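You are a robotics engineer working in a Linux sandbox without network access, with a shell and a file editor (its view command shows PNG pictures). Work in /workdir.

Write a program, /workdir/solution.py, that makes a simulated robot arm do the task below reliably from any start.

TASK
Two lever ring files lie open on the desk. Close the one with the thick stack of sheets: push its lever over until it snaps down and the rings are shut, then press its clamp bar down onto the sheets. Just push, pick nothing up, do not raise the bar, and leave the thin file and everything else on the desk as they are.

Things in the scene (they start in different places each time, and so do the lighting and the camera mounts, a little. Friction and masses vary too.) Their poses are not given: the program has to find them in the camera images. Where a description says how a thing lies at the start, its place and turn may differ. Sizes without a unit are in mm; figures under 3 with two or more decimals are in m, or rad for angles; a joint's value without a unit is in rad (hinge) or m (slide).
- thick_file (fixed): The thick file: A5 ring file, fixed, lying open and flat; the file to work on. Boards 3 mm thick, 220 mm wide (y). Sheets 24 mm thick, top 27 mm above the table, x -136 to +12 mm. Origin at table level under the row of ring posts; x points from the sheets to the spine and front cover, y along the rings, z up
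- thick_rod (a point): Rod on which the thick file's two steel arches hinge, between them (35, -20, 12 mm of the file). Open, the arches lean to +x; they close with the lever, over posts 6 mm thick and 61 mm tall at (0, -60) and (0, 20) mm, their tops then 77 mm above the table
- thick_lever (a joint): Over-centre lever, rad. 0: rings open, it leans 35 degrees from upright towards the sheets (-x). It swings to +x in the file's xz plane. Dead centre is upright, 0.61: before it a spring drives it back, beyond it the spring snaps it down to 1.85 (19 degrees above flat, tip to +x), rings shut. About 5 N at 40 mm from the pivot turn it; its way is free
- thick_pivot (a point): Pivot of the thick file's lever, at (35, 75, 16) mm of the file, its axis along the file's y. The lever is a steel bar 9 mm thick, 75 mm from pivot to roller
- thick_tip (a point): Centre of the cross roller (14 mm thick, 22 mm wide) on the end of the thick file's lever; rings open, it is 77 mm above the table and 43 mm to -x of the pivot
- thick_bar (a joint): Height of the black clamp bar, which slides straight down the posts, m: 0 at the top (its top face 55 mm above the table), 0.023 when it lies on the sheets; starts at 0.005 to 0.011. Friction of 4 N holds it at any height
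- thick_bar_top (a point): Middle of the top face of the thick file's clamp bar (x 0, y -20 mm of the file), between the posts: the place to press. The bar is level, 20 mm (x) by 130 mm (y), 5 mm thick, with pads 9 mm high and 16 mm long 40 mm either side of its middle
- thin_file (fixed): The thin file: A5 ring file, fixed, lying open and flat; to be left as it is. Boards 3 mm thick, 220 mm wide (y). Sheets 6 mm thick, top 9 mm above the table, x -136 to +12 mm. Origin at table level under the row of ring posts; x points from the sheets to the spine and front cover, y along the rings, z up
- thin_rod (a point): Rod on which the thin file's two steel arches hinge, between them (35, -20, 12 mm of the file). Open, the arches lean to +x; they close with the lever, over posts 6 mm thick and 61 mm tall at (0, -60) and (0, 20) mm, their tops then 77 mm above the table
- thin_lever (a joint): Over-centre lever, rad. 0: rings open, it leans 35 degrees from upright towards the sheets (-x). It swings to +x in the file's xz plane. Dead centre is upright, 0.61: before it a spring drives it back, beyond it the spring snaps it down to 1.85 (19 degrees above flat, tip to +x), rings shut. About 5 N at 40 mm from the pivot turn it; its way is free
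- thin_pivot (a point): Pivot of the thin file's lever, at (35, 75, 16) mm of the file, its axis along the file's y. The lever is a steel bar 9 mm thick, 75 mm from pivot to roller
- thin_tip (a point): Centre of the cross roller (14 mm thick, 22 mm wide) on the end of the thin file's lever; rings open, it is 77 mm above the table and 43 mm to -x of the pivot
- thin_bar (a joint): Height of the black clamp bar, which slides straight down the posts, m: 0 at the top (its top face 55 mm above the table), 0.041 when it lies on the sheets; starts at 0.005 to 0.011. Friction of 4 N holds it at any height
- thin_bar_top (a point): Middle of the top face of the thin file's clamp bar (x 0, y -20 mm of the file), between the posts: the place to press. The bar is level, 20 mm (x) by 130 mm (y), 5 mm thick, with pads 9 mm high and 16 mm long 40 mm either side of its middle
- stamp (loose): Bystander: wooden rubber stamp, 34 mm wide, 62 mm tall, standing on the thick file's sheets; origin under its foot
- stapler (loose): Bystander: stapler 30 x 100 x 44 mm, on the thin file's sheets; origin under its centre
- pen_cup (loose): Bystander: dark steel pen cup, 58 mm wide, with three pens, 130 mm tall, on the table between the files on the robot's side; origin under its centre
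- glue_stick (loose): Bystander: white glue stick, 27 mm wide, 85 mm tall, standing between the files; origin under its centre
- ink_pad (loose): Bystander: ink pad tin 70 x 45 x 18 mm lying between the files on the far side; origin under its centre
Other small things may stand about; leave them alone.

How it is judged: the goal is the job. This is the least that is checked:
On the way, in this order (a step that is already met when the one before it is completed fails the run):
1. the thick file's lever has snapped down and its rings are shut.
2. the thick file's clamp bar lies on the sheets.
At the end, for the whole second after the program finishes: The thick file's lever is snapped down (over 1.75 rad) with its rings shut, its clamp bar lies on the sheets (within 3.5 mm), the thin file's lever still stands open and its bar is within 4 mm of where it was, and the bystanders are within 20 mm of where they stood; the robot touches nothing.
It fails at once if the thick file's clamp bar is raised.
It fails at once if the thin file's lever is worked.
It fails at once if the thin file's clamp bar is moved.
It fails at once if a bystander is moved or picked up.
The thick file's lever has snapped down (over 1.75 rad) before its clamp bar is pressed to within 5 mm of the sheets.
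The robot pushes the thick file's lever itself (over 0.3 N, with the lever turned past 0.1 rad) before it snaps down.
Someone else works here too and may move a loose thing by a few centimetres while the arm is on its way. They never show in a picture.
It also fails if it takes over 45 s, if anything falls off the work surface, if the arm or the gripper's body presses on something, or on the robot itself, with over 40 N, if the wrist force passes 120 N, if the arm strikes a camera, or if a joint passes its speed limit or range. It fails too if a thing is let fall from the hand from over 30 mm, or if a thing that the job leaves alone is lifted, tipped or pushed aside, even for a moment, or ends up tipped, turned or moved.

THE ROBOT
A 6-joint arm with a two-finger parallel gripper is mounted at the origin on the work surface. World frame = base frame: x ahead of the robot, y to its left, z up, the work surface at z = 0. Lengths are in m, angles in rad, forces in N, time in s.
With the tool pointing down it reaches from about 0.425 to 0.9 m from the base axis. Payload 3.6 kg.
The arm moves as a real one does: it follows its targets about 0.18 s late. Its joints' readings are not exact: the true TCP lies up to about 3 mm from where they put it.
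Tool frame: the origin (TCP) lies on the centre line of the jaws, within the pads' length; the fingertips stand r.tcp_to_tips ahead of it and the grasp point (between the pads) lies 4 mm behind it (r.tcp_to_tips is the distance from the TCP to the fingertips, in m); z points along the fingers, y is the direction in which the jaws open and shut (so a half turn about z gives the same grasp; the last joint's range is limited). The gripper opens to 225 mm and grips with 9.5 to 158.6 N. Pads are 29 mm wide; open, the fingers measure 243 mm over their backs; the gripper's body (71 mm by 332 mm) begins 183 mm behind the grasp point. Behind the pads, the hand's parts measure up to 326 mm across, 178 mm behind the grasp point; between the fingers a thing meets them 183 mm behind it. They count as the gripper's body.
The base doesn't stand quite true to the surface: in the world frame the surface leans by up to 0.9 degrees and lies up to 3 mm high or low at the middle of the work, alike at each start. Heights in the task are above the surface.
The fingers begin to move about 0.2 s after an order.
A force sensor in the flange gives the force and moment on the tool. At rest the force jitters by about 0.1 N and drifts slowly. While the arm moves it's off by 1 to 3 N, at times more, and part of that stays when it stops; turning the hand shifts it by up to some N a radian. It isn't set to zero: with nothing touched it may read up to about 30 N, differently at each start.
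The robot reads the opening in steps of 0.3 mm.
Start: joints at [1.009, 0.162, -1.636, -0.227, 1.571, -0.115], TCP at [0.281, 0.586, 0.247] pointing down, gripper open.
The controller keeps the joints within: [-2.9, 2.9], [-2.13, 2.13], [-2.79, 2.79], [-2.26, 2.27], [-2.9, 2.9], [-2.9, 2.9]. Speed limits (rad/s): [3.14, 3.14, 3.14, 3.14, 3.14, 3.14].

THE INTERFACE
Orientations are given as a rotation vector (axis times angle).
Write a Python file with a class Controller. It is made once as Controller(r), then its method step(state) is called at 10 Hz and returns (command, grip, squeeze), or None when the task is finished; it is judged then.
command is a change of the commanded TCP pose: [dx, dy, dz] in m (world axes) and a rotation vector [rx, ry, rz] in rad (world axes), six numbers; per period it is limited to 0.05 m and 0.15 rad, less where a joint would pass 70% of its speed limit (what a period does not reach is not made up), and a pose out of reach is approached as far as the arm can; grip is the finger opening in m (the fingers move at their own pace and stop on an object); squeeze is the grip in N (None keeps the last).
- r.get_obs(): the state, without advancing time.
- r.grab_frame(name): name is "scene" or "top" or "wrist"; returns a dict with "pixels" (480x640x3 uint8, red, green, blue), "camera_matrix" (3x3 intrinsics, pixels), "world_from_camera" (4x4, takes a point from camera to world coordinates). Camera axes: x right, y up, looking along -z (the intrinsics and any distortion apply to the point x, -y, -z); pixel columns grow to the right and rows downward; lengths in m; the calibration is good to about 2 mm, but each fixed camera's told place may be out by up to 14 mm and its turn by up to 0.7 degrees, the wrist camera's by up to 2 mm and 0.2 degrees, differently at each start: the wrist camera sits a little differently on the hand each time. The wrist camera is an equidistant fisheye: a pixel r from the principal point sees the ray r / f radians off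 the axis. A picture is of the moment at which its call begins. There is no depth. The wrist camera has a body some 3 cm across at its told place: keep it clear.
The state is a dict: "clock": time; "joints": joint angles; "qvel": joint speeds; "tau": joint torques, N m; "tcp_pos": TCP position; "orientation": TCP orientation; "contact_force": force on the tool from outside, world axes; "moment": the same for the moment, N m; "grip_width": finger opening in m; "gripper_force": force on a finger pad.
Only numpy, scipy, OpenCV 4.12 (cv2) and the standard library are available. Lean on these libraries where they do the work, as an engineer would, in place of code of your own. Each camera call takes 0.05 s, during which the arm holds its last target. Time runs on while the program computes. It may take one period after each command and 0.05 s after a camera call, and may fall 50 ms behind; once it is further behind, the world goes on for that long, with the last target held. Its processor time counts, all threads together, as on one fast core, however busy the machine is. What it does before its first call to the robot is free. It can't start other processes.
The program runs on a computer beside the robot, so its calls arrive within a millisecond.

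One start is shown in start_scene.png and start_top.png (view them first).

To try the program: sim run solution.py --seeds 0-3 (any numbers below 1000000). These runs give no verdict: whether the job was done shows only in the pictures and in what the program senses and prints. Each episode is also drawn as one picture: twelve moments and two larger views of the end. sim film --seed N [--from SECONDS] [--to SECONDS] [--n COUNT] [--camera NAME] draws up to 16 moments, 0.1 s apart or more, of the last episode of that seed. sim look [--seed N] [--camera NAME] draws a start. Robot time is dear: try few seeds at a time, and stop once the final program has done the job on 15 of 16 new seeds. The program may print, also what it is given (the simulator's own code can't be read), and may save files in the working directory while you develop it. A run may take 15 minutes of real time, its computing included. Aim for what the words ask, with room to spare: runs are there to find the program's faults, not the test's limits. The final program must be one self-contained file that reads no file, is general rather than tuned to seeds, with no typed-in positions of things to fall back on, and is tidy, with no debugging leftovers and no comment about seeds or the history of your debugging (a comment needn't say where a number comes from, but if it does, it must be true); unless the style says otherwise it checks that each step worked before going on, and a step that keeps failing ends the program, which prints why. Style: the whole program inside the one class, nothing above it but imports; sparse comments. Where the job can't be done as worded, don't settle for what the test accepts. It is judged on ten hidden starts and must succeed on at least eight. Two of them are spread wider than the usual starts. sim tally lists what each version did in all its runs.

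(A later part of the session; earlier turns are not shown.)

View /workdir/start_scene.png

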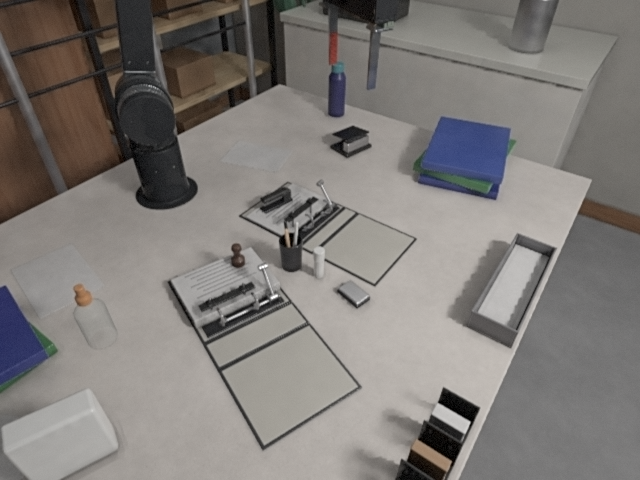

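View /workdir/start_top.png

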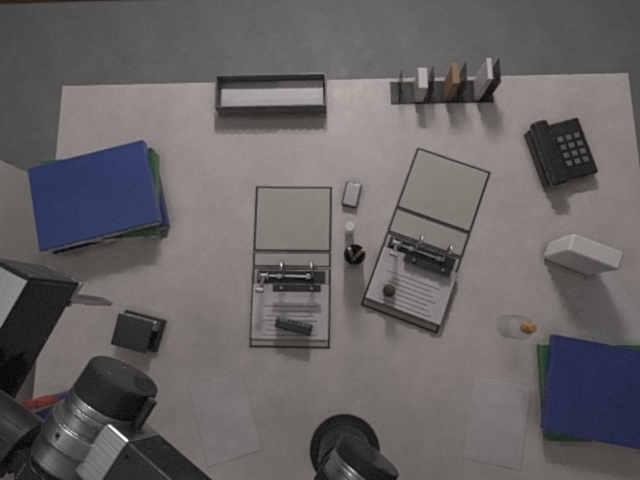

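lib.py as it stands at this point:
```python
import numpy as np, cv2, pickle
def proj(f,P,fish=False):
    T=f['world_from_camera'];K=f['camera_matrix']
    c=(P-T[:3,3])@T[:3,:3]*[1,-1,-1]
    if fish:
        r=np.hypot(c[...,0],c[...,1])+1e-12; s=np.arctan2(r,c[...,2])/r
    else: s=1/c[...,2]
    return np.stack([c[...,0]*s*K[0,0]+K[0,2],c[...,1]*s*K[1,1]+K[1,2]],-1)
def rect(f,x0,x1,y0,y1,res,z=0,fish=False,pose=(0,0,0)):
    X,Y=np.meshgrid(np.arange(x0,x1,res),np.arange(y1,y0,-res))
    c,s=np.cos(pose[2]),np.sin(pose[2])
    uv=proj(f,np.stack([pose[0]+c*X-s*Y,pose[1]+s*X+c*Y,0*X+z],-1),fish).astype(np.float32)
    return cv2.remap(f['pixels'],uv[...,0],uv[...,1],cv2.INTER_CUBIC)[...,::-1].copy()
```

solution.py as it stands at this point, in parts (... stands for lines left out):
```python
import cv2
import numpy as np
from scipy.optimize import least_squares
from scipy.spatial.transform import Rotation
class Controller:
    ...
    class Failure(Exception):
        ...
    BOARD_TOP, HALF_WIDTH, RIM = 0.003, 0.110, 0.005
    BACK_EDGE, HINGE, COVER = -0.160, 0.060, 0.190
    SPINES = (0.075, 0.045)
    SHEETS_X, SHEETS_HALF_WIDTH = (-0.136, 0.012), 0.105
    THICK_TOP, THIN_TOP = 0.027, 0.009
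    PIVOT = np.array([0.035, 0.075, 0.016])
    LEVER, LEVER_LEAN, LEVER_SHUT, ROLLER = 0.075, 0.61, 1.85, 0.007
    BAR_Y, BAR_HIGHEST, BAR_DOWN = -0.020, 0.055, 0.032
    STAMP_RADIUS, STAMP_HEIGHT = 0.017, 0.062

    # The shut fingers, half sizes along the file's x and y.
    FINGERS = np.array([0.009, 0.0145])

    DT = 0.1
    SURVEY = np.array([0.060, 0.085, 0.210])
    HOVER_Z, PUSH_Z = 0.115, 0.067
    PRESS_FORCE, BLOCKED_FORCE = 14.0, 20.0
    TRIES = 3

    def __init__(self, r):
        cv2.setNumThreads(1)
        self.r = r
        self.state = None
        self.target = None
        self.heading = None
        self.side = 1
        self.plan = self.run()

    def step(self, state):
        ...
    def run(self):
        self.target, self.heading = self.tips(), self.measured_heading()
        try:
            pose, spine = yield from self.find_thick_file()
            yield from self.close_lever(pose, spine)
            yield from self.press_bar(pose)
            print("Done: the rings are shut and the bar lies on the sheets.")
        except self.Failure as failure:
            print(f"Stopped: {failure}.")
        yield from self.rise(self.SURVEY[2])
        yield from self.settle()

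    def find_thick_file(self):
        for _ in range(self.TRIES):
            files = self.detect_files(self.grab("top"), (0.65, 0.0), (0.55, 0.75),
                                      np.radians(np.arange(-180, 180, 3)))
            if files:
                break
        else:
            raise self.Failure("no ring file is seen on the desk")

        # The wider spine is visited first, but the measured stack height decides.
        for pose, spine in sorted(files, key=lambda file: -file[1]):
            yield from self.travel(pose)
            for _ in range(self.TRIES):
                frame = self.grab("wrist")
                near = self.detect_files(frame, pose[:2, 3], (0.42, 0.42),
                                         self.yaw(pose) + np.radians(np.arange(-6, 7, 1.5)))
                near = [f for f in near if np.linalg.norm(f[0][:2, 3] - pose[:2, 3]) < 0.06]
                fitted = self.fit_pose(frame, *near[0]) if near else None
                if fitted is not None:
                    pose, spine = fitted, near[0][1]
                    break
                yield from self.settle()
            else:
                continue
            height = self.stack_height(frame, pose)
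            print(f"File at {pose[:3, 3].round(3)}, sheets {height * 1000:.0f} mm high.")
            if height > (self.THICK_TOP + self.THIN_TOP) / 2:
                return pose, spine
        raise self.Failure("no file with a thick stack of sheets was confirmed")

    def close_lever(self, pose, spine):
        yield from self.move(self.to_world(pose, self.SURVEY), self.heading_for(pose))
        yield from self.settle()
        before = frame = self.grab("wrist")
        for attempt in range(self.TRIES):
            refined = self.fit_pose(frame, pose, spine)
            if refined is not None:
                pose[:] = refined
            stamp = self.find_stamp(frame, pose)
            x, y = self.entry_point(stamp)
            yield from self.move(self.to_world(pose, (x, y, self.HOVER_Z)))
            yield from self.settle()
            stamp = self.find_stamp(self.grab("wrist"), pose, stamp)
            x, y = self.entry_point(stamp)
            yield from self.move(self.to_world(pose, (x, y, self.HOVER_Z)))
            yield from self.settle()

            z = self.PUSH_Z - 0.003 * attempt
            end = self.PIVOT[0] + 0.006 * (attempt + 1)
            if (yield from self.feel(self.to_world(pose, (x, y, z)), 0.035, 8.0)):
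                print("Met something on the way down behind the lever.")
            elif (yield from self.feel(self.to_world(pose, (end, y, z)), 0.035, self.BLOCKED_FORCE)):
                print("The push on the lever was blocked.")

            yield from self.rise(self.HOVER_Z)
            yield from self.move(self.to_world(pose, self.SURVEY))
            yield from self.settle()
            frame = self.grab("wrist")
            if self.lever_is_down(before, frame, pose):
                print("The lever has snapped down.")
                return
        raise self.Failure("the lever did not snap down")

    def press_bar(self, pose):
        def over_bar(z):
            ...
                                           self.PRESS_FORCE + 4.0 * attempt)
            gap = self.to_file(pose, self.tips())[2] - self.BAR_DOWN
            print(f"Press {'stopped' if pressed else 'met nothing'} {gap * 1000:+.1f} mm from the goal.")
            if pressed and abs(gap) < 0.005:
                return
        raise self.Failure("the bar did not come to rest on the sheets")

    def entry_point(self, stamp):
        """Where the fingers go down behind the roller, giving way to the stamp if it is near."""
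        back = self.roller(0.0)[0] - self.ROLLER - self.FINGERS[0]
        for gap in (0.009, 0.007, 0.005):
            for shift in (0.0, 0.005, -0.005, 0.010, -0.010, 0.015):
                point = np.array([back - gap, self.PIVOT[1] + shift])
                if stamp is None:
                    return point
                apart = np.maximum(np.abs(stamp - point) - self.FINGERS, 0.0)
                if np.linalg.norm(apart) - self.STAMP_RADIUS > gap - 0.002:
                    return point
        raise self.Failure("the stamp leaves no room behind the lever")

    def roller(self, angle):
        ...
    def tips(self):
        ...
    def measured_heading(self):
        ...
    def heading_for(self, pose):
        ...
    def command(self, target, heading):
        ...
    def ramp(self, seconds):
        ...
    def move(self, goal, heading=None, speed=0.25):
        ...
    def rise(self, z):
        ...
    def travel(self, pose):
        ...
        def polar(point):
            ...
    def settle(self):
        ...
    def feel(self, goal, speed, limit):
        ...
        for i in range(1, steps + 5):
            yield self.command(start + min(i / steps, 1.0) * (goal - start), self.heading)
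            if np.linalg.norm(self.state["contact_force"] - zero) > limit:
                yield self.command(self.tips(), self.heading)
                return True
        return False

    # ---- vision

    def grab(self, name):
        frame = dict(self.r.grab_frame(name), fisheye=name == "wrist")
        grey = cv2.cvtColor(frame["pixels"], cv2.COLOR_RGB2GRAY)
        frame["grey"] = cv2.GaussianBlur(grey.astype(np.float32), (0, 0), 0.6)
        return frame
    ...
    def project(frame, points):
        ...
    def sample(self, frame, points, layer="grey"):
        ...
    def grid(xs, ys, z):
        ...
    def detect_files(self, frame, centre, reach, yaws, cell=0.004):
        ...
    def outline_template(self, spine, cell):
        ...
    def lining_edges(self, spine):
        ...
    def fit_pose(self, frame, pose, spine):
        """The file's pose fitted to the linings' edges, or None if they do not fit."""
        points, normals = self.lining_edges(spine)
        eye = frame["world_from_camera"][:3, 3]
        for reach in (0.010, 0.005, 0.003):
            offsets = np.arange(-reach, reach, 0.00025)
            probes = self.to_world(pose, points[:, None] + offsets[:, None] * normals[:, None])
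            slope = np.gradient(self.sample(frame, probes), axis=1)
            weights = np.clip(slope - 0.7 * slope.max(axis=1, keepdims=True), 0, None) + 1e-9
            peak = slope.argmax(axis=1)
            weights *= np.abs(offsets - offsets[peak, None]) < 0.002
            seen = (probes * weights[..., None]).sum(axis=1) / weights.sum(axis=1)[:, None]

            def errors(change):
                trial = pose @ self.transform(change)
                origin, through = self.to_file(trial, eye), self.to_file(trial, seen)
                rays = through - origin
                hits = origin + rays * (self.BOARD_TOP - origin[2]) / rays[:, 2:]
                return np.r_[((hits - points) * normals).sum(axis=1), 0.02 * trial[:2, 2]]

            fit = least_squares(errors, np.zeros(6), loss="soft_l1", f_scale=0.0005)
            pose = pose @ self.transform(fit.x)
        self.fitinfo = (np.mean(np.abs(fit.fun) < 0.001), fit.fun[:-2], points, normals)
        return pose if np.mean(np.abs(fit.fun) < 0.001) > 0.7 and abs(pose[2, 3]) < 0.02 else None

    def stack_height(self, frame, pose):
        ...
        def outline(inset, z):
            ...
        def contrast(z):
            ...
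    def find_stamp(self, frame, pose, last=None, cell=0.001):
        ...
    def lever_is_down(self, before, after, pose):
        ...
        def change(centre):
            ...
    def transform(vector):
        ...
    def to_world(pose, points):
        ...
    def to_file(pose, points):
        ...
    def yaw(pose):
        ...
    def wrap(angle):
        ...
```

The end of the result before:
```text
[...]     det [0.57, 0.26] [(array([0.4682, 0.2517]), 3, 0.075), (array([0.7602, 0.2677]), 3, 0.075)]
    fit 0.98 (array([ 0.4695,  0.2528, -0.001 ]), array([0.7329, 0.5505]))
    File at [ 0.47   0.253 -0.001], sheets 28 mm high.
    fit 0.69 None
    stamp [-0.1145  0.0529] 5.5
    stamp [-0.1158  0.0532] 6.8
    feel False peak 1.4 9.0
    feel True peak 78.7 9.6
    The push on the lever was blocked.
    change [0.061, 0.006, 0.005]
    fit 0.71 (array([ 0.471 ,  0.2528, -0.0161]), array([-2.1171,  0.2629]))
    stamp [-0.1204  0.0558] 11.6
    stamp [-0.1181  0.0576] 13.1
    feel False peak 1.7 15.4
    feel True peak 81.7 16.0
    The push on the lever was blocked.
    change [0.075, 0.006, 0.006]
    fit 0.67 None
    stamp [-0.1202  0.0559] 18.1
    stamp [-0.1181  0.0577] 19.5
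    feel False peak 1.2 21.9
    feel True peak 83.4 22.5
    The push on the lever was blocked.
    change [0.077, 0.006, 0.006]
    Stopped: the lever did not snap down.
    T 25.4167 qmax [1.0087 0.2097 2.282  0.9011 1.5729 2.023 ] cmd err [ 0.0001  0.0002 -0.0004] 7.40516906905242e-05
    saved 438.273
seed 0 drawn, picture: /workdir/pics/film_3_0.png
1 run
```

```bash
cd /workdir; cat > show.py <<'E'
from lib import *
import sys
np.set_printoptions(precision=1,suppress=True,linewidth=200)
D=pickle.load(open('d/run_%s.pkl'%sys.argv[1],'rb'))
from solution import Controller
class R:
    tcp_to_tips=.008
    def grab_frame(s,n): return s.f
r=R(); c=Controller(r)
W=[f for n,f,t in D['frames'] if n=='wrist']
r.f=D['frames'][0][1]; p=max(c.detect_files(c.grab('top'),(.65,0),(.55,.75),np.radians(np.arange(-180,180,3))),key=lambda f:f[1])[0]
r.f=W[0]; f=c.grab('wrist'); P=c.fit_pose(f,*c.detect_files(f,p[:2,3],(.42,.42),c.yaw(p)+np.radians(np.arange(-6,7,1.5)))[0])
a,b=map(float,sys.argv[2:4])
z=None
for t,p,g,F,q,tag in D['log']:
    if a<=t<=b:
        z=F if z is None else z
        print('%.1f'%t,c.to_file(P,p)*1000,c.to_file(P,g)*1000,(F-z)@P[:3,:3],tag)
I=[w['pixels'][...,::-1] for w in W][:6]
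while len(I)%3:I.append(I[0]*0)
cv2.imwrite('m.png',np.vstack([np.hstack(I[i:i+3]) for i in range(0,len(I),3)]))
E
python3 show.py 438.273 8.5 10.3; sim film --seed 0 --from 8.8 --to 10 --n 6 --camera wrist
```

View /workdir/m.png

View /workdir/pics/film_3_0.png

```text
8.6 [-32.8  75.3  73.2] [-33.  75.  67.] [0. 0. 0.] feel59
8.7 [-32.9  75.3  69.9] [-33.  75.  67.] [-0.5 -0.4 -0.6] feel59
8.8 [-32.9  75.3  68.3] [-33.  75.  67.] [ 0.1  0.1 -0.1] feel59
8.9 [-32.9  75.3  67.7] [-33.  75.  67.] [-0.5  0.2  0.1] feel59
9.0 [-32.8  75.4  67.6] [-29.6  75.   67. ] [-0.5 -0.   0.5] feel77
9.1 [-32.8  75.3  67.4] [-26.2  75.   67. ] [-0.7 -0.2  1. ] feel77
9.2 [-33.4  75.1  65.7] [-22.9  75.   67. ] [-0.2  0.   0.6] feel77
9.3 [-32.6  75.2  64.4] [-19.5  75.   67. ] [-0.9  0.1 -0.4] feel77
9.4 [-27.6  75.9  65.8] [-16.2  75.   67. ] [-0.6  0.2  0. ] feel77
9.5 [-23.   76.5  67.4] [-23.   76.5  67.4] [-50.1 -15.1  59.7] feel77
9.6 [-19.6  76.9  68.2] [-23.   76.5  71. ] [-20.8  -4.2  25.3] 
9.7 [-19.5  76.9  68.1] [-23.2  76.4  80.1] [-10.2  -1.2  12.3] 
9.8 [-22.   75.9  67.1] [-23.3  76.3  91.9] [-4.1  2.7 -3.7] 
9.9 [-23.9  74.9  71.6] [-23.5  76.2 103.6] [-2.9 -0.3 -4.4] 
10.0 [-23.3  75.1  82. ] [-23.6  76.1 112.7] [-3.6  0.8 -2.5] 
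10.1 [-22.5  75.5  93.8] [-23.7  76.1 116.3] [ 0.   0.9 -0.5] 
10.2 [-22.4  75.5 103.8] [-20.8  76.4 119.5] [-0.7  1.3  0.4] 
10.3 [-22.4  75.4 110.9] [-13.1  77.2 128.2] [-1.6 -0.3 -0.1] 
picture: /workdir/pics/part_0_0.png
```

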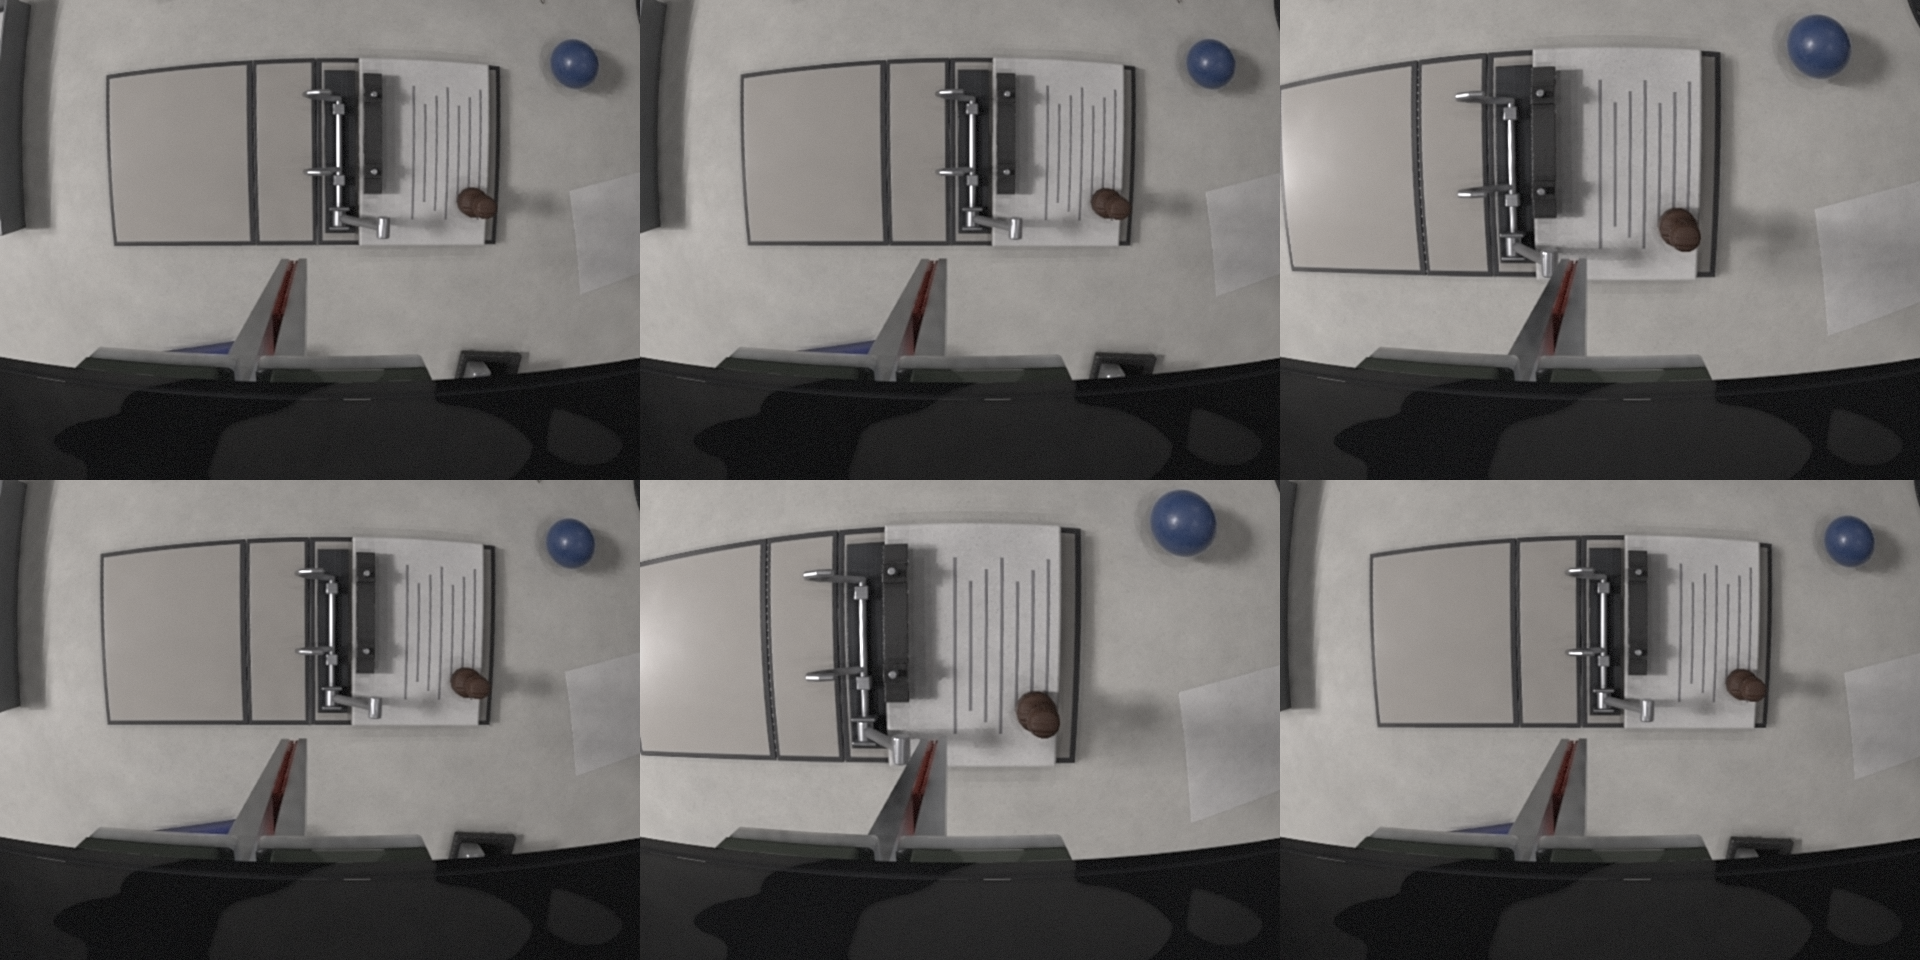

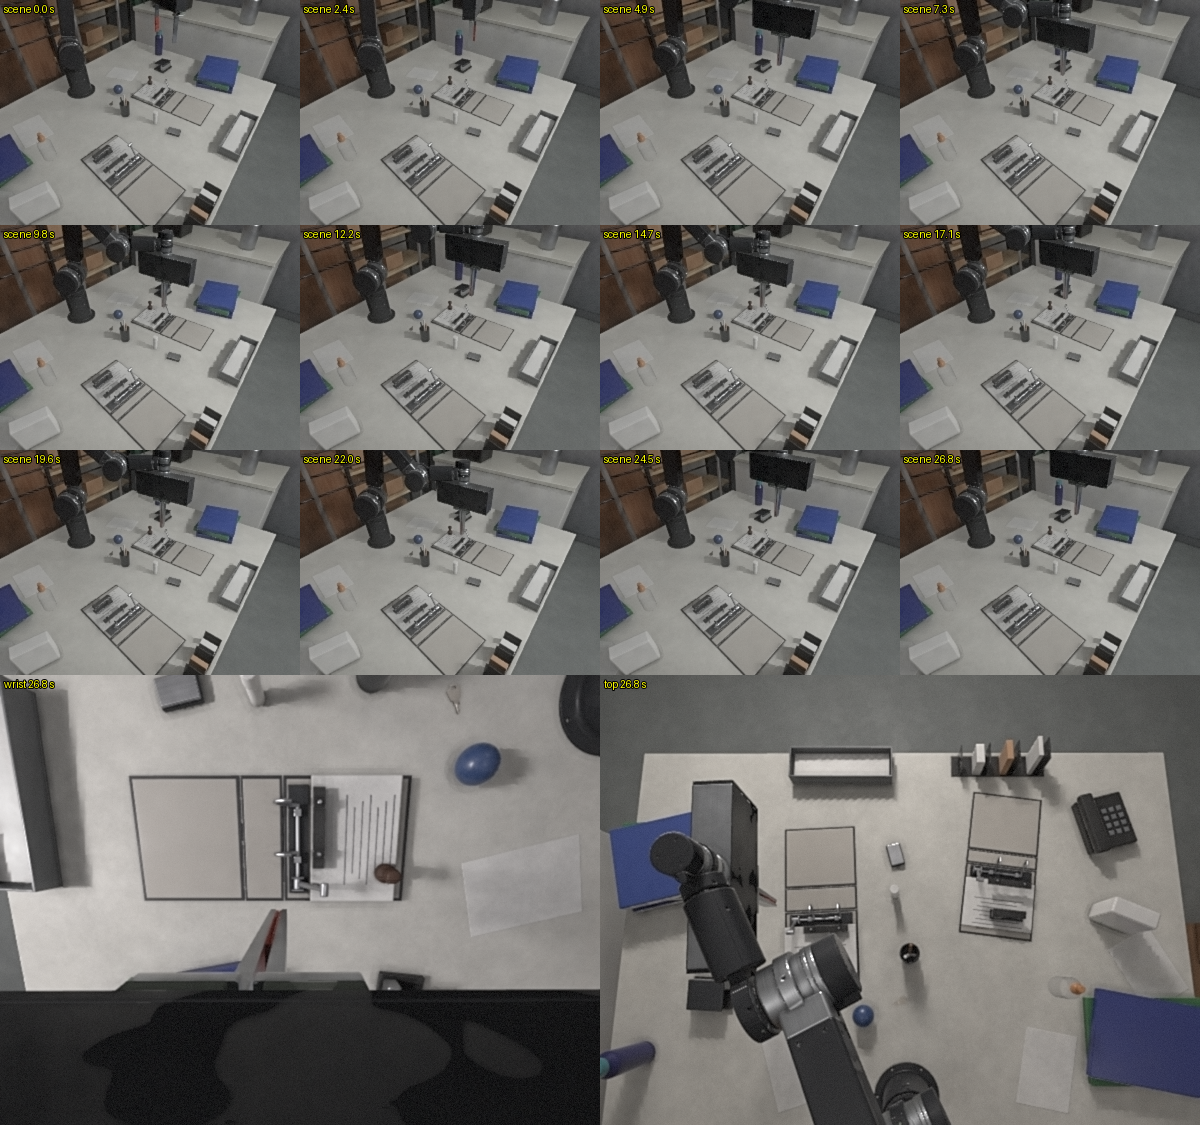

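```bash
cd /workdir; python3 - <<'E'
s=open('solution.py').read()
a=s.index("    def close_lever"); b=s.index("    def entry_point")
s=s[:a]+'''    def close_lever(self, pose):
        before = frame = yield from self.survey(pose)
        stamp = None
        for attempt in range(self.TRIES):
            stamp = self.find_stamp(frame, pose, stamp)
            yield from self.move(self.to_world(pose, (*self.entry_point(stamp), self.HOVER_Z)))
            yield from self.settle()
            stamp = self.find_stamp(self.grab("wrist"), pose, stamp)
            x, y = self.entry_point(stamp)
            yield from self.move(self.to_world(pose, (x, y, self.HOVER_Z)))
            yield from self.settle()

            if (yield from self.feel([self.to_world(pose, (x, y, self.ENTRY_Z))], 0.025, 6.0)):
                print("Met something on the way down behind the lever.")
            else:
                path = self.push_path(x, y, self.PIVOT[0] + 0.006 * (attempt + 1))
                if (yield from self.feel(self.to_world(pose, path), 0.025, self.BLOCKED_FORCE)):
                    print("The push on the lever was blocked.")

            yield from self.rise(self.HOVER_Z)
            frame = yield from self.survey(pose)
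            if self.lever_is_down(before, frame, pose):
                print("The lever has snapped down.")
                return
        raise self.Failure("the lever did not snap down")

    def press_bar(self, pose):
        def over_bar(z):
            return self.to_world(pose, (0.0, self.BAR_Y, z))

        yield from self.move(over_bar(self.HOVER_Z))
        for attempt in range(self.TRIES):
            force = self.PRESS_FORCE + 4.0 * attempt
            yield from self.move(over_bar(self.BAR_HIGHEST + 0.005), speed=0.08)
            yield from self.settle()
            zero = self.state["contact_force"]
            pressed = ((yield from self.feel([over_bar(self.BAR_DOWN + 0.004)], 0.010, force, zero))
                       or (yield from self.feel([over_bar(self.BAR_DOWN - 0.008)], 0.003, force, zero)))
            gap = self.to_file(pose, self.tips())[2] - self.BAR_DOWN
            print(f"Press {'stopped' if pressed else 'met nothing'} {gap * 1000:+.1f} mm from the goal.")
            if pressed and abs(gap) < 0.005:
                return
        raise self.Failure("the bar did not come to rest on the sheets")

    def survey(self, pose):
        yield from self.move(self.to_world(pose, self.SURVEY), self.heading_for(pose))
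        yield from self.settle()
        return self.grab("wrist")

    def push_path(self, x, y, end):
        """Rises at least as steeply as the roller does: in a level push, friction locks the lever."""
        xs = np.linspace(x, end, 30)
        roller_x = np.maximum(xs + self.FINGERS[0] + self.ROLLER - 0.006, self.roller(0.0)[0])
        lean = np.arcsin(np.maximum(self.PIVOT[0] - roller_x, 0.0) / self.LEVER)
        zs = self.ENTRY_Z + np.cumsum(np.tan(lean)) * (xs[1] - xs[0])
        return np.c_[xs, np.full_like(xs, y), zs]

'''+s[b:]
s=s.replace("self.close_lever(pose, spine)","self.close_lever(pose)").replace("pose, spine = yield from self.find_thick_file()","pose = yield from self.find_thick_file()")
s=s.replace("                return pose, spine\n","                return pose\n").replace("pose, spine = fitted, near[0][1]","pose = fitted").replace("for pose, spine in sorted(files","for pose, _ in sorted(files")
s=s.replace("HOVER_Z, PUSH_Z = 0.115, 0.067","HOVER_Z, ENTRY_Z = 0.105, 0.050").replace("PRESS_FORCE, BLOCKED_FORCE = 14.0, 20.0","PRESS_FORCE, BLOCKED_FORCE = 12.0, 15.0").replace("        self.side = 1\n","")
a=s.index("    def feel"); b=s.index("    # ---- vision")
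s=s[:a]+'''    def feel(self, path, speed, limit, zero=None):
        """Follow the path slowly. Stops and returns True if the force changes by the limit."""
        zero = self.state["contact_force"] if zero is None else zero
        path = np.vstack([self.target, path])
        lengths = np.r_[0.0, np.cumsum(np.linalg.norm(np.diff(path, axis=0), axis=1))]
        stride = speed * self.DT
        for distance in np.arange(stride, lengths[-1] + 4 * stride, stride):
            point = np.array([np.interp(distance, lengths, axis) for axis in path.T])
            yield self.command(point, self.heading)
            if np.linalg.norm(self.state["contact_force"] - zero) > limit:
                yield self.command(self.tips(), self.heading)
                return True
        return False

'''+s[b:]
s=s.replace('''        points, normals = self.lining_edges(spine)
        eye = frame["world_from_camera"][:3, 3]
        for reach in (0.010, 0.005, 0.003):
''','''        edges, directions = self.lining_edges(spine)
        eye = frame["world_from_camera"][:3, 3]
        for reach in (0.008, 0.004, 0.003):
            # A wide search at the back edge would catch the sheets' edge instead.
            use = (edges[:, 0] > 0) | (reach < 0.005)
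            points, normals = edges[use], directions[use]
''')
s=s.replace('''loss="soft_l1", f_scale=0.0005)''','''loss="soft_l1" if reach > 0.005 else "cauchy",
                                f_scale=0.0005)''')
s=s.replace("0.02 * trial[:2, 2]","0.03 * trial[:2, 2]").replace("> 0.7 and abs(pose[2, 3]) < 0.02","> 0.75 and abs(pose[2, 3]) < 0.015")
open('solution.py','w').write(s)
E
cat > off3.py <<'E'
from lib import *
from solution import Controller
import sys,glob
np.set_printoptions(precision=1,suppress=True,linewidth=200)
class R:
    tcp_to_tips=.008
    def grab_frame(s,n): return s.f
r=R(); c=Controller(r); rng=np.random.default_rng(0)
for fn in sorted(glob.glob('d/run_*')):
    D=pickle.load(open(fn,'rb')); print(fn)
    r.f=D['frames'][0][1]; p=max(c.detect_files(c.grab('top'),(.65,0),(.55,.75),np.radians(np.arange(-180,180,3))),key=lambda f:f[1])[0]
    for n,f,t in D['frames'][:int(sys.argv[1])]:
        if n!='wrist':continue
        r.f=f; f=c.grab('wrist'); q,s=c.detect_files(f,p[:2,3],(.42,.42),c.yaw(p)+np.radians(np.arange(-6,7,1.5)))[0]
        o=[]
        for k in range(8):
            P=c.fit_pose(f,q@c.transform(np.r_[rng.uniform(-.003,.003,2),rng.uniform(-.004,.004),0,0,rng.uniform(-.008,.008)]*(k>0)),s)
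            if P is not None:o.append(np.r_[P[:3,3]*1000,np.degrees(P[:2,2]),c.fitinfo[0]*100])
        print('  ',len(o),np.mean(o,0),np.ptp(o,axis=0))
print(c.push_path(-.033,.075,.041)[::3]*1000)
E
python3 off3.py 20
```

```text
d/run_438.273.pkl
   8 [469.5 252.8  -1.    0.7   0.6  98.3] [0.  0.  0.1 0.  0.1 0. ]
   8 [469.5 252.9  -1.1   0.7   0.6  99.4] [0.  0.1 0.1 0.  0.1 0. ]
   8 [469.3 254.3  -0.5   0.7   0.7  97.9] [0.  0.1 0.1 0.  0.1 2.3]
   8 [469.6 252.9  -1.1   0.7   0.6  98.3] [0.  0.  0.1 0.  0.1 0. ]
   7 [469.5 254.5  -1.2   0.5   0.9  89. ] [ 1.3  1.9  6.9  2.3  1.2 17.6]
   8 [469.5 253.   -0.9   0.7   0.8  99.4] [0.  0.  0.  0.  0.1 0. ]
   8 [469.4 254.3  -0.5   0.7   0.9  91.4] [0.6 0.6 2.8 0.9 0.5 9.7]
   8 [469.6 252.9  -0.9   0.7   0.7  98.9] [0.  0.  0.  0.  0.1 0.6]
   8 [469.6 253.1  -1.    0.7   0.7  99.4] [0.  0.1 0.1 0.  0.1 0. ]
[[-33.   75.   51.8]
 [-25.3  75.   57.1]
 [-17.7  75.   62.5]
 [-10.   75.   66.9]
 [ -2.4  75.   70.2]
 [  5.3  75.   72.6]
 [ 12.9  75.   74.2]
 [ 20.6  75.   74.9]
 [ 28.2  75.   74.9]
 [ 35.9  75.   74.9]]
```

```bash
cd /workdir; cat solution.py tail.py > dev.py; sim run dev.py --seeds 0;  python3 show.py 438.273 8 30
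```

View /workdir/m.png

```text
seed 0: ran (25.92 s, 1.07 s of it while the program computed)
  peaks (forces smoothed over 0.04 s; joint_speed as a share of its limit): {'wrist_N': 22.94, 'joint_speed': 0.31}
  printed:
    det [0.6, 0.57, 0.44, 0.41] [(array([ 0.6127, -0.2886]), -9, 0.045), (array([0.4801, 0.2549]), 3, 0.075)]
    det [0.57, 0.26] [(array([0.4682, 0.2517]), 3, 0.075), (array([0.7602, 0.2677]), 3, 0.075)]
    fit 0.98 (array([ 0.4695,  0.2528, -0.001 ]), array([0.7396, 0.599 ]))
    File at [ 0.47   0.253 -0.001], sheets 28 mm high.
    stamp [-0.1145  0.0529] 5.5
    stamp [-0.1159  0.0535] 6.9
    feel False peak 1.4 9.8
    feel False peak 4.9 13.4
    change [0.242, 0.279, 0.005]
    The lever has snapped down.
    feel False peak 5.2 20.4
    feel True peak 13.3 22.2
    Press stopped +0.0 mm from the goal.
    Done: the rings are shut and the bar lies on the sheets.
    T 24.5167 qmax [1.0087 0.2537 2.339  0.9616 1.571  2.0203] cmd err [0.0001 0.0001 0.0002] -0.0008339456557520109
    saved 438.273
seed 0 drawn, picture: /workdir/pics/film_4_0.png
1 run
8.1 [-32.8  75.3  89.9] [-33.   75.   82.5] [0. 0. 0.] feel60
8.2 [-32.8  75.3  87.2] [-33.  75.  80.] [-0.4 -0.5  0.1] feel60
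8.3 [-32.8  75.3  84.7] [-33.   75.   77.5] [ 0.2 -0.5 -0. ] feel60
8.4 [-32.9  75.3  82.1] [-33.  75.  75.] [-0.2 -1.3 -0.1] feel60
8.5 [-32.9  75.3  79.6] [-33.   75.   72.5] [-0.3 -0.7  0.1] feel60
8.6 [-32.9  75.3  77.1] [-33.  75.  70.] [ 0.5 -0.6 -0.4] feel60
8.7 [-32.8  75.3  74.6] [-33.   75.   67.5] [ 0.  -1.1 -0.5] feel60
8.8 [-32.9  75.3  72.1] [-33.  75.  65.] [ 0.9 -0.6 -0.3] feel60
8.9 [-32.9  75.4  69.6] [-33.   75.   62.5] [-0.2 -0.5 -0.5] feel60
9.0 [-32.9  75.4  67.1] [-33.  75.  60.] [-0.4 -1.3  0.5] feel60
9.1 [-32.9  75.3  64.6] [-33.   75.   57.5] [-0.4 -1.  -0. ] feel60
9.2 [-32.9  75.3  62.1] [-33.  75.  55.] [ 0.3 -0.7 -0.1] feel60
9.3 [-32.9  75.4  59.6] [-33.   75.   52.5] [ 0.6 -0.7  0.3] feel60
9.4 [-32.9  75.4  57.1] [-33.  75.  50.] [ 0.5 -0.5 -0.1] feel60
9.5 [-32.9  75.4  54.6] [-33.  75.  50.] [ 0.2 -1.1  0.1] feel60
9.6 [-32.9  75.4  52.3] [-33.  75.  50.] [ 0.3 -0.8 -0.4] feel60
9.7 [-33.   75.4  51. ] [-33.  75.  50.] [-0.1 -1.  -0. ] feel60
9.8 [-32.9  75.4  50.7] [-32.4  75.   52.2] [-0.1 -0.7  0. ] feel85
9.9 [-32.9  75.4  50.6] [-30.3  75.   53.6] [-0.1 -1.  -0.3] feel85
10.0 [-32.9  75.4  50.6] [-28.3  75.   55.1] [-0.2 -1.  -0.3] feel85
10.1 [-34.1  74.8  49.8] [-26.2  75.   56.5] [-0.8 -1.  -1.7] feel85
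10.2 [-33.   75.2  50.9] [-24.2  75.   57.9] [-0.4  0.1 -0.7] feel85
10.3 [-30.   75.5  53.2] [-22.1  75.   59.4] [-0.6 -0.6 -0.8] feel85
10.4 [-27.1  75.5  55.2] [-20.1  75.   60.8] [-0.2 -1.1 -0.8] feel85
10.5 [-25.   75.3  56.8] [-18.   75.   62.2] [-3.9  2.3 -0.8] feel85
10.6 [-22.6  75.3  58.6] [-15.9  75.   63.6] [-4.5  0.8  0.5] feel85
10.7 [-20.   75.2  60.5] [-13.8  75.   64.8] [-1.7  0.5 -1.3] feel85
10.8 [-17.6  75.1  62.3] [-11.6  75.   66.1] [-2.7 -0.2 -2. ] feel85
10.9 [-15.2  75.1  64.1] [-9.4 75.  67.2] [-2.5 -1.  -2.3] feel85
11.0 [-12.8  75.2  66. ] [-7.1 75.  68.3] [-1.6 -0.7 -2.5] feel85
11.1 [-10.3  75.3  68. ] [-4.8 75.  69.3] [-1.4 -0.9 -2.5] feel85
11.2 [-7.8 75.5 70.1] [-2.5 75.  70.2] [-2.6 -0.5 -2.4] feel85
11.3 [-5.1 75.7 72.2] [-0.1 75.  71. ] [-2.6 -1.3 -0.2] feel85
11.4 [-2.7 75.7 73. ] [ 2.3 75.  71.8] [-3.4 -1.6  2.4] feel85
11.5 [-0.6 75.7 73.1] [ 4.7 75.  72.4] [-2.7 -0.5  1.4] feel85
11.6 [ 1.4 75.6 73. ] [ 7.1 75.  73. ] [-2.5  0.1  1.6] feel85
11.7 [ 3.5 75.4 73.1] [ 9.5 75.  73.5] [-2.1 -0.7  1.6] feel85
11.8 [ 5.8 75.4 73.4] [12. 75. 74.] [-1.8 -0.8  1.1] feel85
11.9 [ 8.2 75.3 73.8] [14.5 75.  74.3] [-1.9 -0.6  0.6] feel85
12.0 [10.6 75.3 74.2] [17.  75.  74.6] [-0.8 -0.6  0. ] feel85
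12.1 [13.  75.2 74.5] [19.4 75.  74.8] [-0.6 -0.9 -0. ] feel85
12.2 [15.5 75.3 74.9] [21.9 75.  74.9] [-0.6 -0.9 -0.6] feel85
12.3 [18.  75.2 75.1] [24.4 75.  74.9] [-0.8 -0.5 -0.5] feel85
12.4 [20.5 75.3 75.3] [26.9 75.  74.9] [-0.2 -0.2 -0.6] feel85
12.5 [23.  75.3 75.4] [29.4 75.  74.9] [-0.5  0.2 -0.2] feel85
12.6 [25.4 75.3 75.4] [31.9 75.  74.9] [-0.1  0.4 -0.5] feel85
12.7 [27.9 75.3 75.4] [34.4 75.  74.9] [-0.7 -0.8 -0.6] feel85
12.8 [30.5 75.3 75.4] [36.9 75.  74.9] [-0.4 -0.5 -0.2] feel85
12.9 [32.9 75.3 75.4] [39.4 75.  74.9] [-0.4 -0.7 -0.3] feel85
13.0 [35.4 75.3 75.4] [41.  75.  74.9] [ 0.1 -1.   0.3] feel85
13.1 [37.9 75.3 75.4] [41.  75.  74.9] [ 0.5 -0.3 -0.2] feel85
13.2 [39.8 75.3 75.4] [41.  75.  74.9] [-0.  -0.4 -0. ] feel85
13.3 [40.7 75.3 75.4] [41.  75.  74.9] [-0.3 -0.5 -0.5] feel85
13.4 [41.  75.3 75.4] [41.  75.  78.3] [-0.4 -0.6 -0.4] 
13.5 [41.  75.2 75.4] [40.8 74.9 86.3] [-0.6 -0.5 -0.3] 
13.6 [40.4 75.  75.3] [40.7 74.8 95.9] [-0.3 -0.2 -0.7] 
13.7 [39.5 74.6 78.7] [ 40.6  74.7 103.9] [ 0.1 -0.6 -2.5] 
13.8 [40.2 74.8 87.7] [ 40.6  74.7 107.2] [-0.3 -0.7  0.4] 
13.9 [40.7 75.  97.1] [ 41.4  75.1 111.7] [-0.6 -0.5  0.6] 
14.0 [ 40.9  75.1 103.8] [ 43.6  76.3 123.3] [-1.  -0.6  0.7] 
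14.1 [ 41.2  75.2 109.1] [ 46.7  78.  139.8] [-0.1  0.1 -1.2] 
14.2 [ 42.6  75.7 117.5] [ 50.3  79.8 158.6] [-0.5 -0.1 -1.4] 
14.3 [ 45.3  76.8 130.5] [ 53.9  81.7 177.5] [-0.5 -1.9 -2.2] 
14.4 [ 48.9  78.2 147. ] [ 57.   83.4 193.9] [-0.5 -0.7 -1.2] 
14.5 [ 52.6  79.7 165. ] [ 59.2  84.6 205.6] [ 0.7 -0.5  0.4] 
14.6 [ 56.2  81.1 182.2] [ 60.  85. 210.] [ 0.5 -1.3  0.8] 
14.7 [ 59.   82.2 196.3] [ 60.  85. 210.] [ 0.3 -0.6  1.3] 
14.8 [ 60.6  82.9 205.1] [ 60.  85. 210.] [ 0.5 -0.1  1.9] 
14.9 [ 61.1  83.1 208.7] [ 60.  85. 210.] [-0.1 -0.8 -0.5] 
15.0 [ 60.9  83.3 209.6] [ 60.  85. 210.] [-0.  -0.6 -0.3] 
15.1 [ 60.6  83.9 210. ] [ 60.  85. 210.] [-0.  -0.5 -0.5] 
15.2 [ 60.4  84.5 210.2] [ 60.  85. 210.] [-0.3 -0.5 -0.5] 
15.3 [ 60.3  84.8 210.3] [ 58.6  82.6 207.6] [ 0.1 -0.9 -0.5] 
15.4 [ 60.2  84.9 210.5] [ 54.8  75.8 200.8] [-0.2 -0.9 -0.8] 
15.5 [ 59.9  84.8 211.4] [ 49.   65.8 190.8] [ 0.8 -0.2  2.1] 
15.6 [ 56.8  81.6 207.1] [ 42.   53.4 178.4] [2.4 0.8 2. ] 
15.7 [ 52.2  73.7 198.7] [ 34.1  39.6 164.6] [1.2 0.5 1.5] 
15.8 [ 46.4  63.2 188.2] [ 25.9  25.4 150.4] [1.  0.3 0.7] 
15.9 [ 39.6  50.7 175.7] [ 18.   11.6 136.6] [ 1.9  0.5 -0.9] 
16.0 [ 32.   37.1 162.1] [ 11.   -0.8 124.2] [-0.4 -1.  -0.1] 
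16.1 [ 24.3  23.4 148.3] [  5.2 -10.8 114.2] [ 1.2 -0.7  0.3] 
16.2 [ 16.9  10.4 135.2] [  1.4 -17.6 107.4] [ 0.2 -1.6 -1. ] 
16.3 [ 10.4  -0.8 123.9] [ -0. -20. 105.] [ 0.3 -1.1 -1. ] 
16.4 [  5.3  -9.3 115.3] [ -0.  -20.  103.7] [-1.3 -2.3 -0.8] 
16.5 [  2.4 -14.8 109.9] [ -0.  -20.  100.3] [-0.5 -0.4 -0.4] 
16.6 [  1.1 -17.6 106.8] [ -0.  -20.   95.3] [-0.2 -1.  -0.9] 
16.7 [  1.3 -18.7 105.6] [ -0.  -20.   89.2] [-1.1 -0.3  0.7] 
16.8 [  1.7 -19.2 102.2] [  0.  -20.   82.5] [ 0.5 -0.3  1.3] 
16.9 [  1.1 -19.5  95.8] [ -0.  -20.   75.8] [ 0.2 -0.7 -0.4] 
17.0 [  0.7 -19.8  88.5] [  0.  -20.   69.7] [-0.  -0.7  0.5] 
17.1 [  0.5 -19.9  81.4] [  0.  -20.   64.7] [ 0.3 -0.1  0.9] 
17.2 [  0.3 -19.9  74.7] [ -0.  -20.   61.3] [ 0.2 -0.8 -0.8] 
17.3 [  0.2 -20.   68.9] [ -0. -20.  60.] [-0.2 -0.6 -0.5] 
17.4 [  0.2 -20.   64.6] [ -0. -20.  60.] [-0.2 -0.7 -1.4] 
17.5 [  0.1 -20.   62. ] [ -0. -20.  60.] [ 0.1 -0.4 -1.2] 
17.6 [  0.2 -20.   61. ] [ -0. -20.  60.] [ 0.1 -0.5 -0.7] 
17.7 [  0.2 -20.   60.7] [ -0. -20.  59.] [-0.4 -0.2 -0.5] feel164
17.8 [  0.3 -20.   60.6] [  0. -20.  58.] [-0.2 -0.7 -0. ] feel164
17.9 [  0.3 -19.9  60. ] [  0. -20.  57.] [ 0.1 -0.2 -0.1] feel164
18.0 [  0.3 -20.   59.2] [  0. -20.  56.] [-0.3 -0.4 -0.3] feel164
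18.1 [  0.2 -19.9  58.1] [  0. -20.  55.] [ 0.3 -0.4 -0. ] feel164
18.2 [  0.2 -20.   57.1] [ -0. -20.  54.] [-0.1 -1.  -0.1] feel164
18.3 [  0.2 -20.   56.1] [ -0. -20.  53.] [ 0.3 -0.8 -0. ] feel164
18.4 [  0.2 -19.9  55.2] [ -0. -20.  52.] [-0.1 -0.7  0.2] feel164
18.5 [  0.2 -20.   54.1] [ -0. -20.  51.] [ 0.  -0.8  0.1] feel164
18.6 [  0.1 -19.7  53.2] [ -0. -20.  50.] [-0.  -0.2  0.2] feel164
18.7 [  0.1 -19.7  52.1] [ -0. -20.  49.] [ 0.1 -0.5  0.1] feel164
18.8 [  0.1 -19.7  51.1] [ -0. -20.  48.] [0.  0.1 0. ] feel164
18.9 [  0.1 -19.6  50.2] [  0. -20.  47.] [ 0.4 -0.6 -0.1] feel164
19.0 [  0.1 -19.6  49.2] [  0. -20.  46.] [ 0.2 -1.1 -0.2] feel164
19.1 [  0.1 -19.6  48.1] [  0. -20.  45.] [ 0.1 -0.7  0.4] feel164
19.2 [  0.1 -19.6  47.2] [  0. -20.  44.] [-0.  -0.2  0.3] feel164
19.3 [  0.2 -19.6  46.2] [  0. -20.  43.] [-0.  -0.7 -0.3] feel164
19.4 [  0.1 -19.6  45.2] [ -0. -20.  42.] [ 0.  -0.6 -0.1] feel164
19.5 [  0.2 -19.7  44.2] [ -0. -20.  41.] [-2.5  0.7  3.8] feel164
19.6 [  0.2 -19.7  43.2] [ -0. -20.  40.] [-2.3  1.   3.8] feel164
19.7 [  0.2 -19.7  42.2] [ -0. -20.  39.] [-2.8  0.6  4.1] feel164
19.8 [  0.2 -19.7  41.2] [ -0. -20.  38.] [-2.6  0.2  4. ] feel164
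19.9 [  0.2 -19.7  40.2] [ -0. -20.  37.] [-2.2  0.   3.8] feel164
20.0 [  0.2 -19.7  39.2] [  0. -20.  36.] [-2.1  0.3  3.5] feel164
20.1 [  0.2 -19.7  38.2] [  0. -20.  36.] [-1.9  0.   3.9] feel164
20.2 [  0.2 -19.7  37.2] [  0. -20.  36.] [-1.9 -0.1  3.7] feel164
20.3 [  0.2 -19.7  36.8] [  0. -20.  36.] [-1.4 -0.2  3.6] feel164
20.4 [  0.2 -19.7  36.6] [ -0.  -20.   35.7] [-1.5 -0.3  3.6] feel191
20.5 [  0.2 -19.8  36.5] [  0.  -20.   35.4] [-1.6 -0.4  3.7] feel191
20.6 [  0.2 -19.7  36.4] [ -0.  -20.   35.1] [-1.2 -0.3  3.5] feel191
20.7 [  0.2 -19.7  36.1] [  0.  -20.   34.8] [-1.3 -0.3  3.5] feel191
20.8 [  0.2 -19.7  35.8] [ -0.  -20.   34.5] [-1.2 -0.3  3.6] feel191
20.9 [  0.2 -19.7  35.5] [  0.  -20.   34.2] [-1.4 -0.2  3.5] feel191
21.0 [  0.2 -19.7  35.2] [ -0.  -20.   33.9] [-1.2 -0.2  3.8] feel191
21.1 [  0.2 -19.7  35. ] [  0.  -20.   33.6] [-0.9 -0.1  3.5] feel191
21.2 [  0.2 -19.7  34.6] [ -0.  -20.   33.3] [-0.5 -0.6  4. ] feel191
21.3 [  0.2 -19.7  34.3] [  0. -20.  33.] [-0.9 -0.   3.4] feel191
21.4 [  0.2 -19.7  34. ] [ -0.  -20.   32.7] [-0.8 -0.1  3.9] feel191
21.5 [  0.2 -19.7  33.7] [  0.  -20.   32.4] [-0.7 -0.3  3.8] feel191
21.6 [  0.2 -19.7  33.4] [ -0.  -20.   32.1] [-0.5 -0.2  3.5] feel191
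21.7 [  0.2 -19.7  33.1] [  0.  -20.   31.8] [-0.2 -0.3  3.6] feel191
21.8 [  0.2 -19.7  32.8] [ -0.  -20.   31.5] [ 0.  -0.2  3.6] feel191
21.9 [  0.2 -19.7  32.5] [  0.  -20.   31.2] [-0.2 -0.3  4.1] feel191
22.0 [  0.2 -19.7  32.2] [  0.  -20.   30.9] [-2.1 -0.7  6.9] feel191
22.1 [  0.3 -19.7  32.1] [  0.3 -19.7  32.1] [-7.4 -2.5 15.3] feel191
22.2 [  0.3 -19.7  32. ] [  0.3 -19.7  33.6] [-10.7  -3.4  19.7] 
22.3 [  0.3 -19.7  32.1] [  0.2 -19.7  37.7] [-10.8  -3.2  19.7] 
22.4 [  0.3 -19.7  32. ] [  0.1 -19.8  44.1] [-9.4 -2.8 20.6] 
22.5 [ -1.6 -20.2  32.2] [  0.  -19.9  52.5] [3.8 1.5 3.3] 
22.6 [ -4.7 -21.1  34.5] [ -0.1 -20.   62.7] [-1.9 -1.  -2.5] 
22.7 [ -3.2 -20.7  43.4] [ -0.3 -20.1  74.3] [ 0.2 -0.8 -0.7] 
22.8 [ -2.1 -20.4  53.5] [ -0.5 -20.2  87. ] [ 0.9  0.3 -1.3] 
22.9 [ -2.  -20.5  64.1] [ -0.6 -20.4 100.5] [-0.2 -0.2 -0.1] 
23.0 [ -2.  -20.6  75.9] [ -0.8 -20.5 114.4] [-1.1  0.5 -1. ] 
23.1 [ -2.  -20.6  88.6] [ -1.  -20.6 128.5] [-0.4  0.2 -0.8] 
23.2 [ -2.1 -20.7 102. ] [ -1.2 -20.8 142.4] [-0.1 -0.4 -0.5] 
23.3 [ -2.1 -20.9 115.8] [ -1.4 -20.9 155.9] [ 0.1 -0.4 -1. ] 
23.4 [ -2.2 -20.9 129.7] [ -1.6 -21.  168.6] [ 0.2  0.  -0.4] 
23.5 [ -2.3 -21.  143.3] [ -1.7 -21.1 180.2] [ 0.  1. -1.] 
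23.6 [ -2.4 -21.1 156.4] [ -1.9 -21.2 190.3] [ 0.6 -0.5 -0.5] 
23.7 [ -2.5 -21.3 168.6] [ -2.  -21.3 198.8] [-0.6 -0.4  0.6] 
23.8 [ -2.6 -21.3 179.6] [ -2.1 -21.4 205.2] [ 1.5 -0.8 -0.3] 
23.9 [ -2.7 -21.4 189.2] [ -2.1 -21.4 209.3] [ 0.6 -1.4 -1.1] 
24.0 [ -2.5 -21.4 197.7] [ -2.1 -21.4 210.8] [-0.2  0.1 -0.6] 
24.1 [ -2.2 -21.4 204.5] [ -2.1 -21.4 210.8] [ 0.4 -0.   0.2] 
24.2 [ -2.  -21.4 208.4] [ -2.1 -21.4 210.8] [ 0.5 -0.4  0.6] 
24.3 [ -2.  -21.4 210.1] [ -2.1 -21.4 210.8] [-0.  -0.7 -0.2] 
24.4 [ -2.  -21.4 210.7] [ -2.1 -21.4 210.8] [ 0.2 -0.8 -0.4] 
24.5 [ -2.  -21.4 210.9] [ -2.1 -21.4 210.8] [-0.1 -0.8 -0.4]
```

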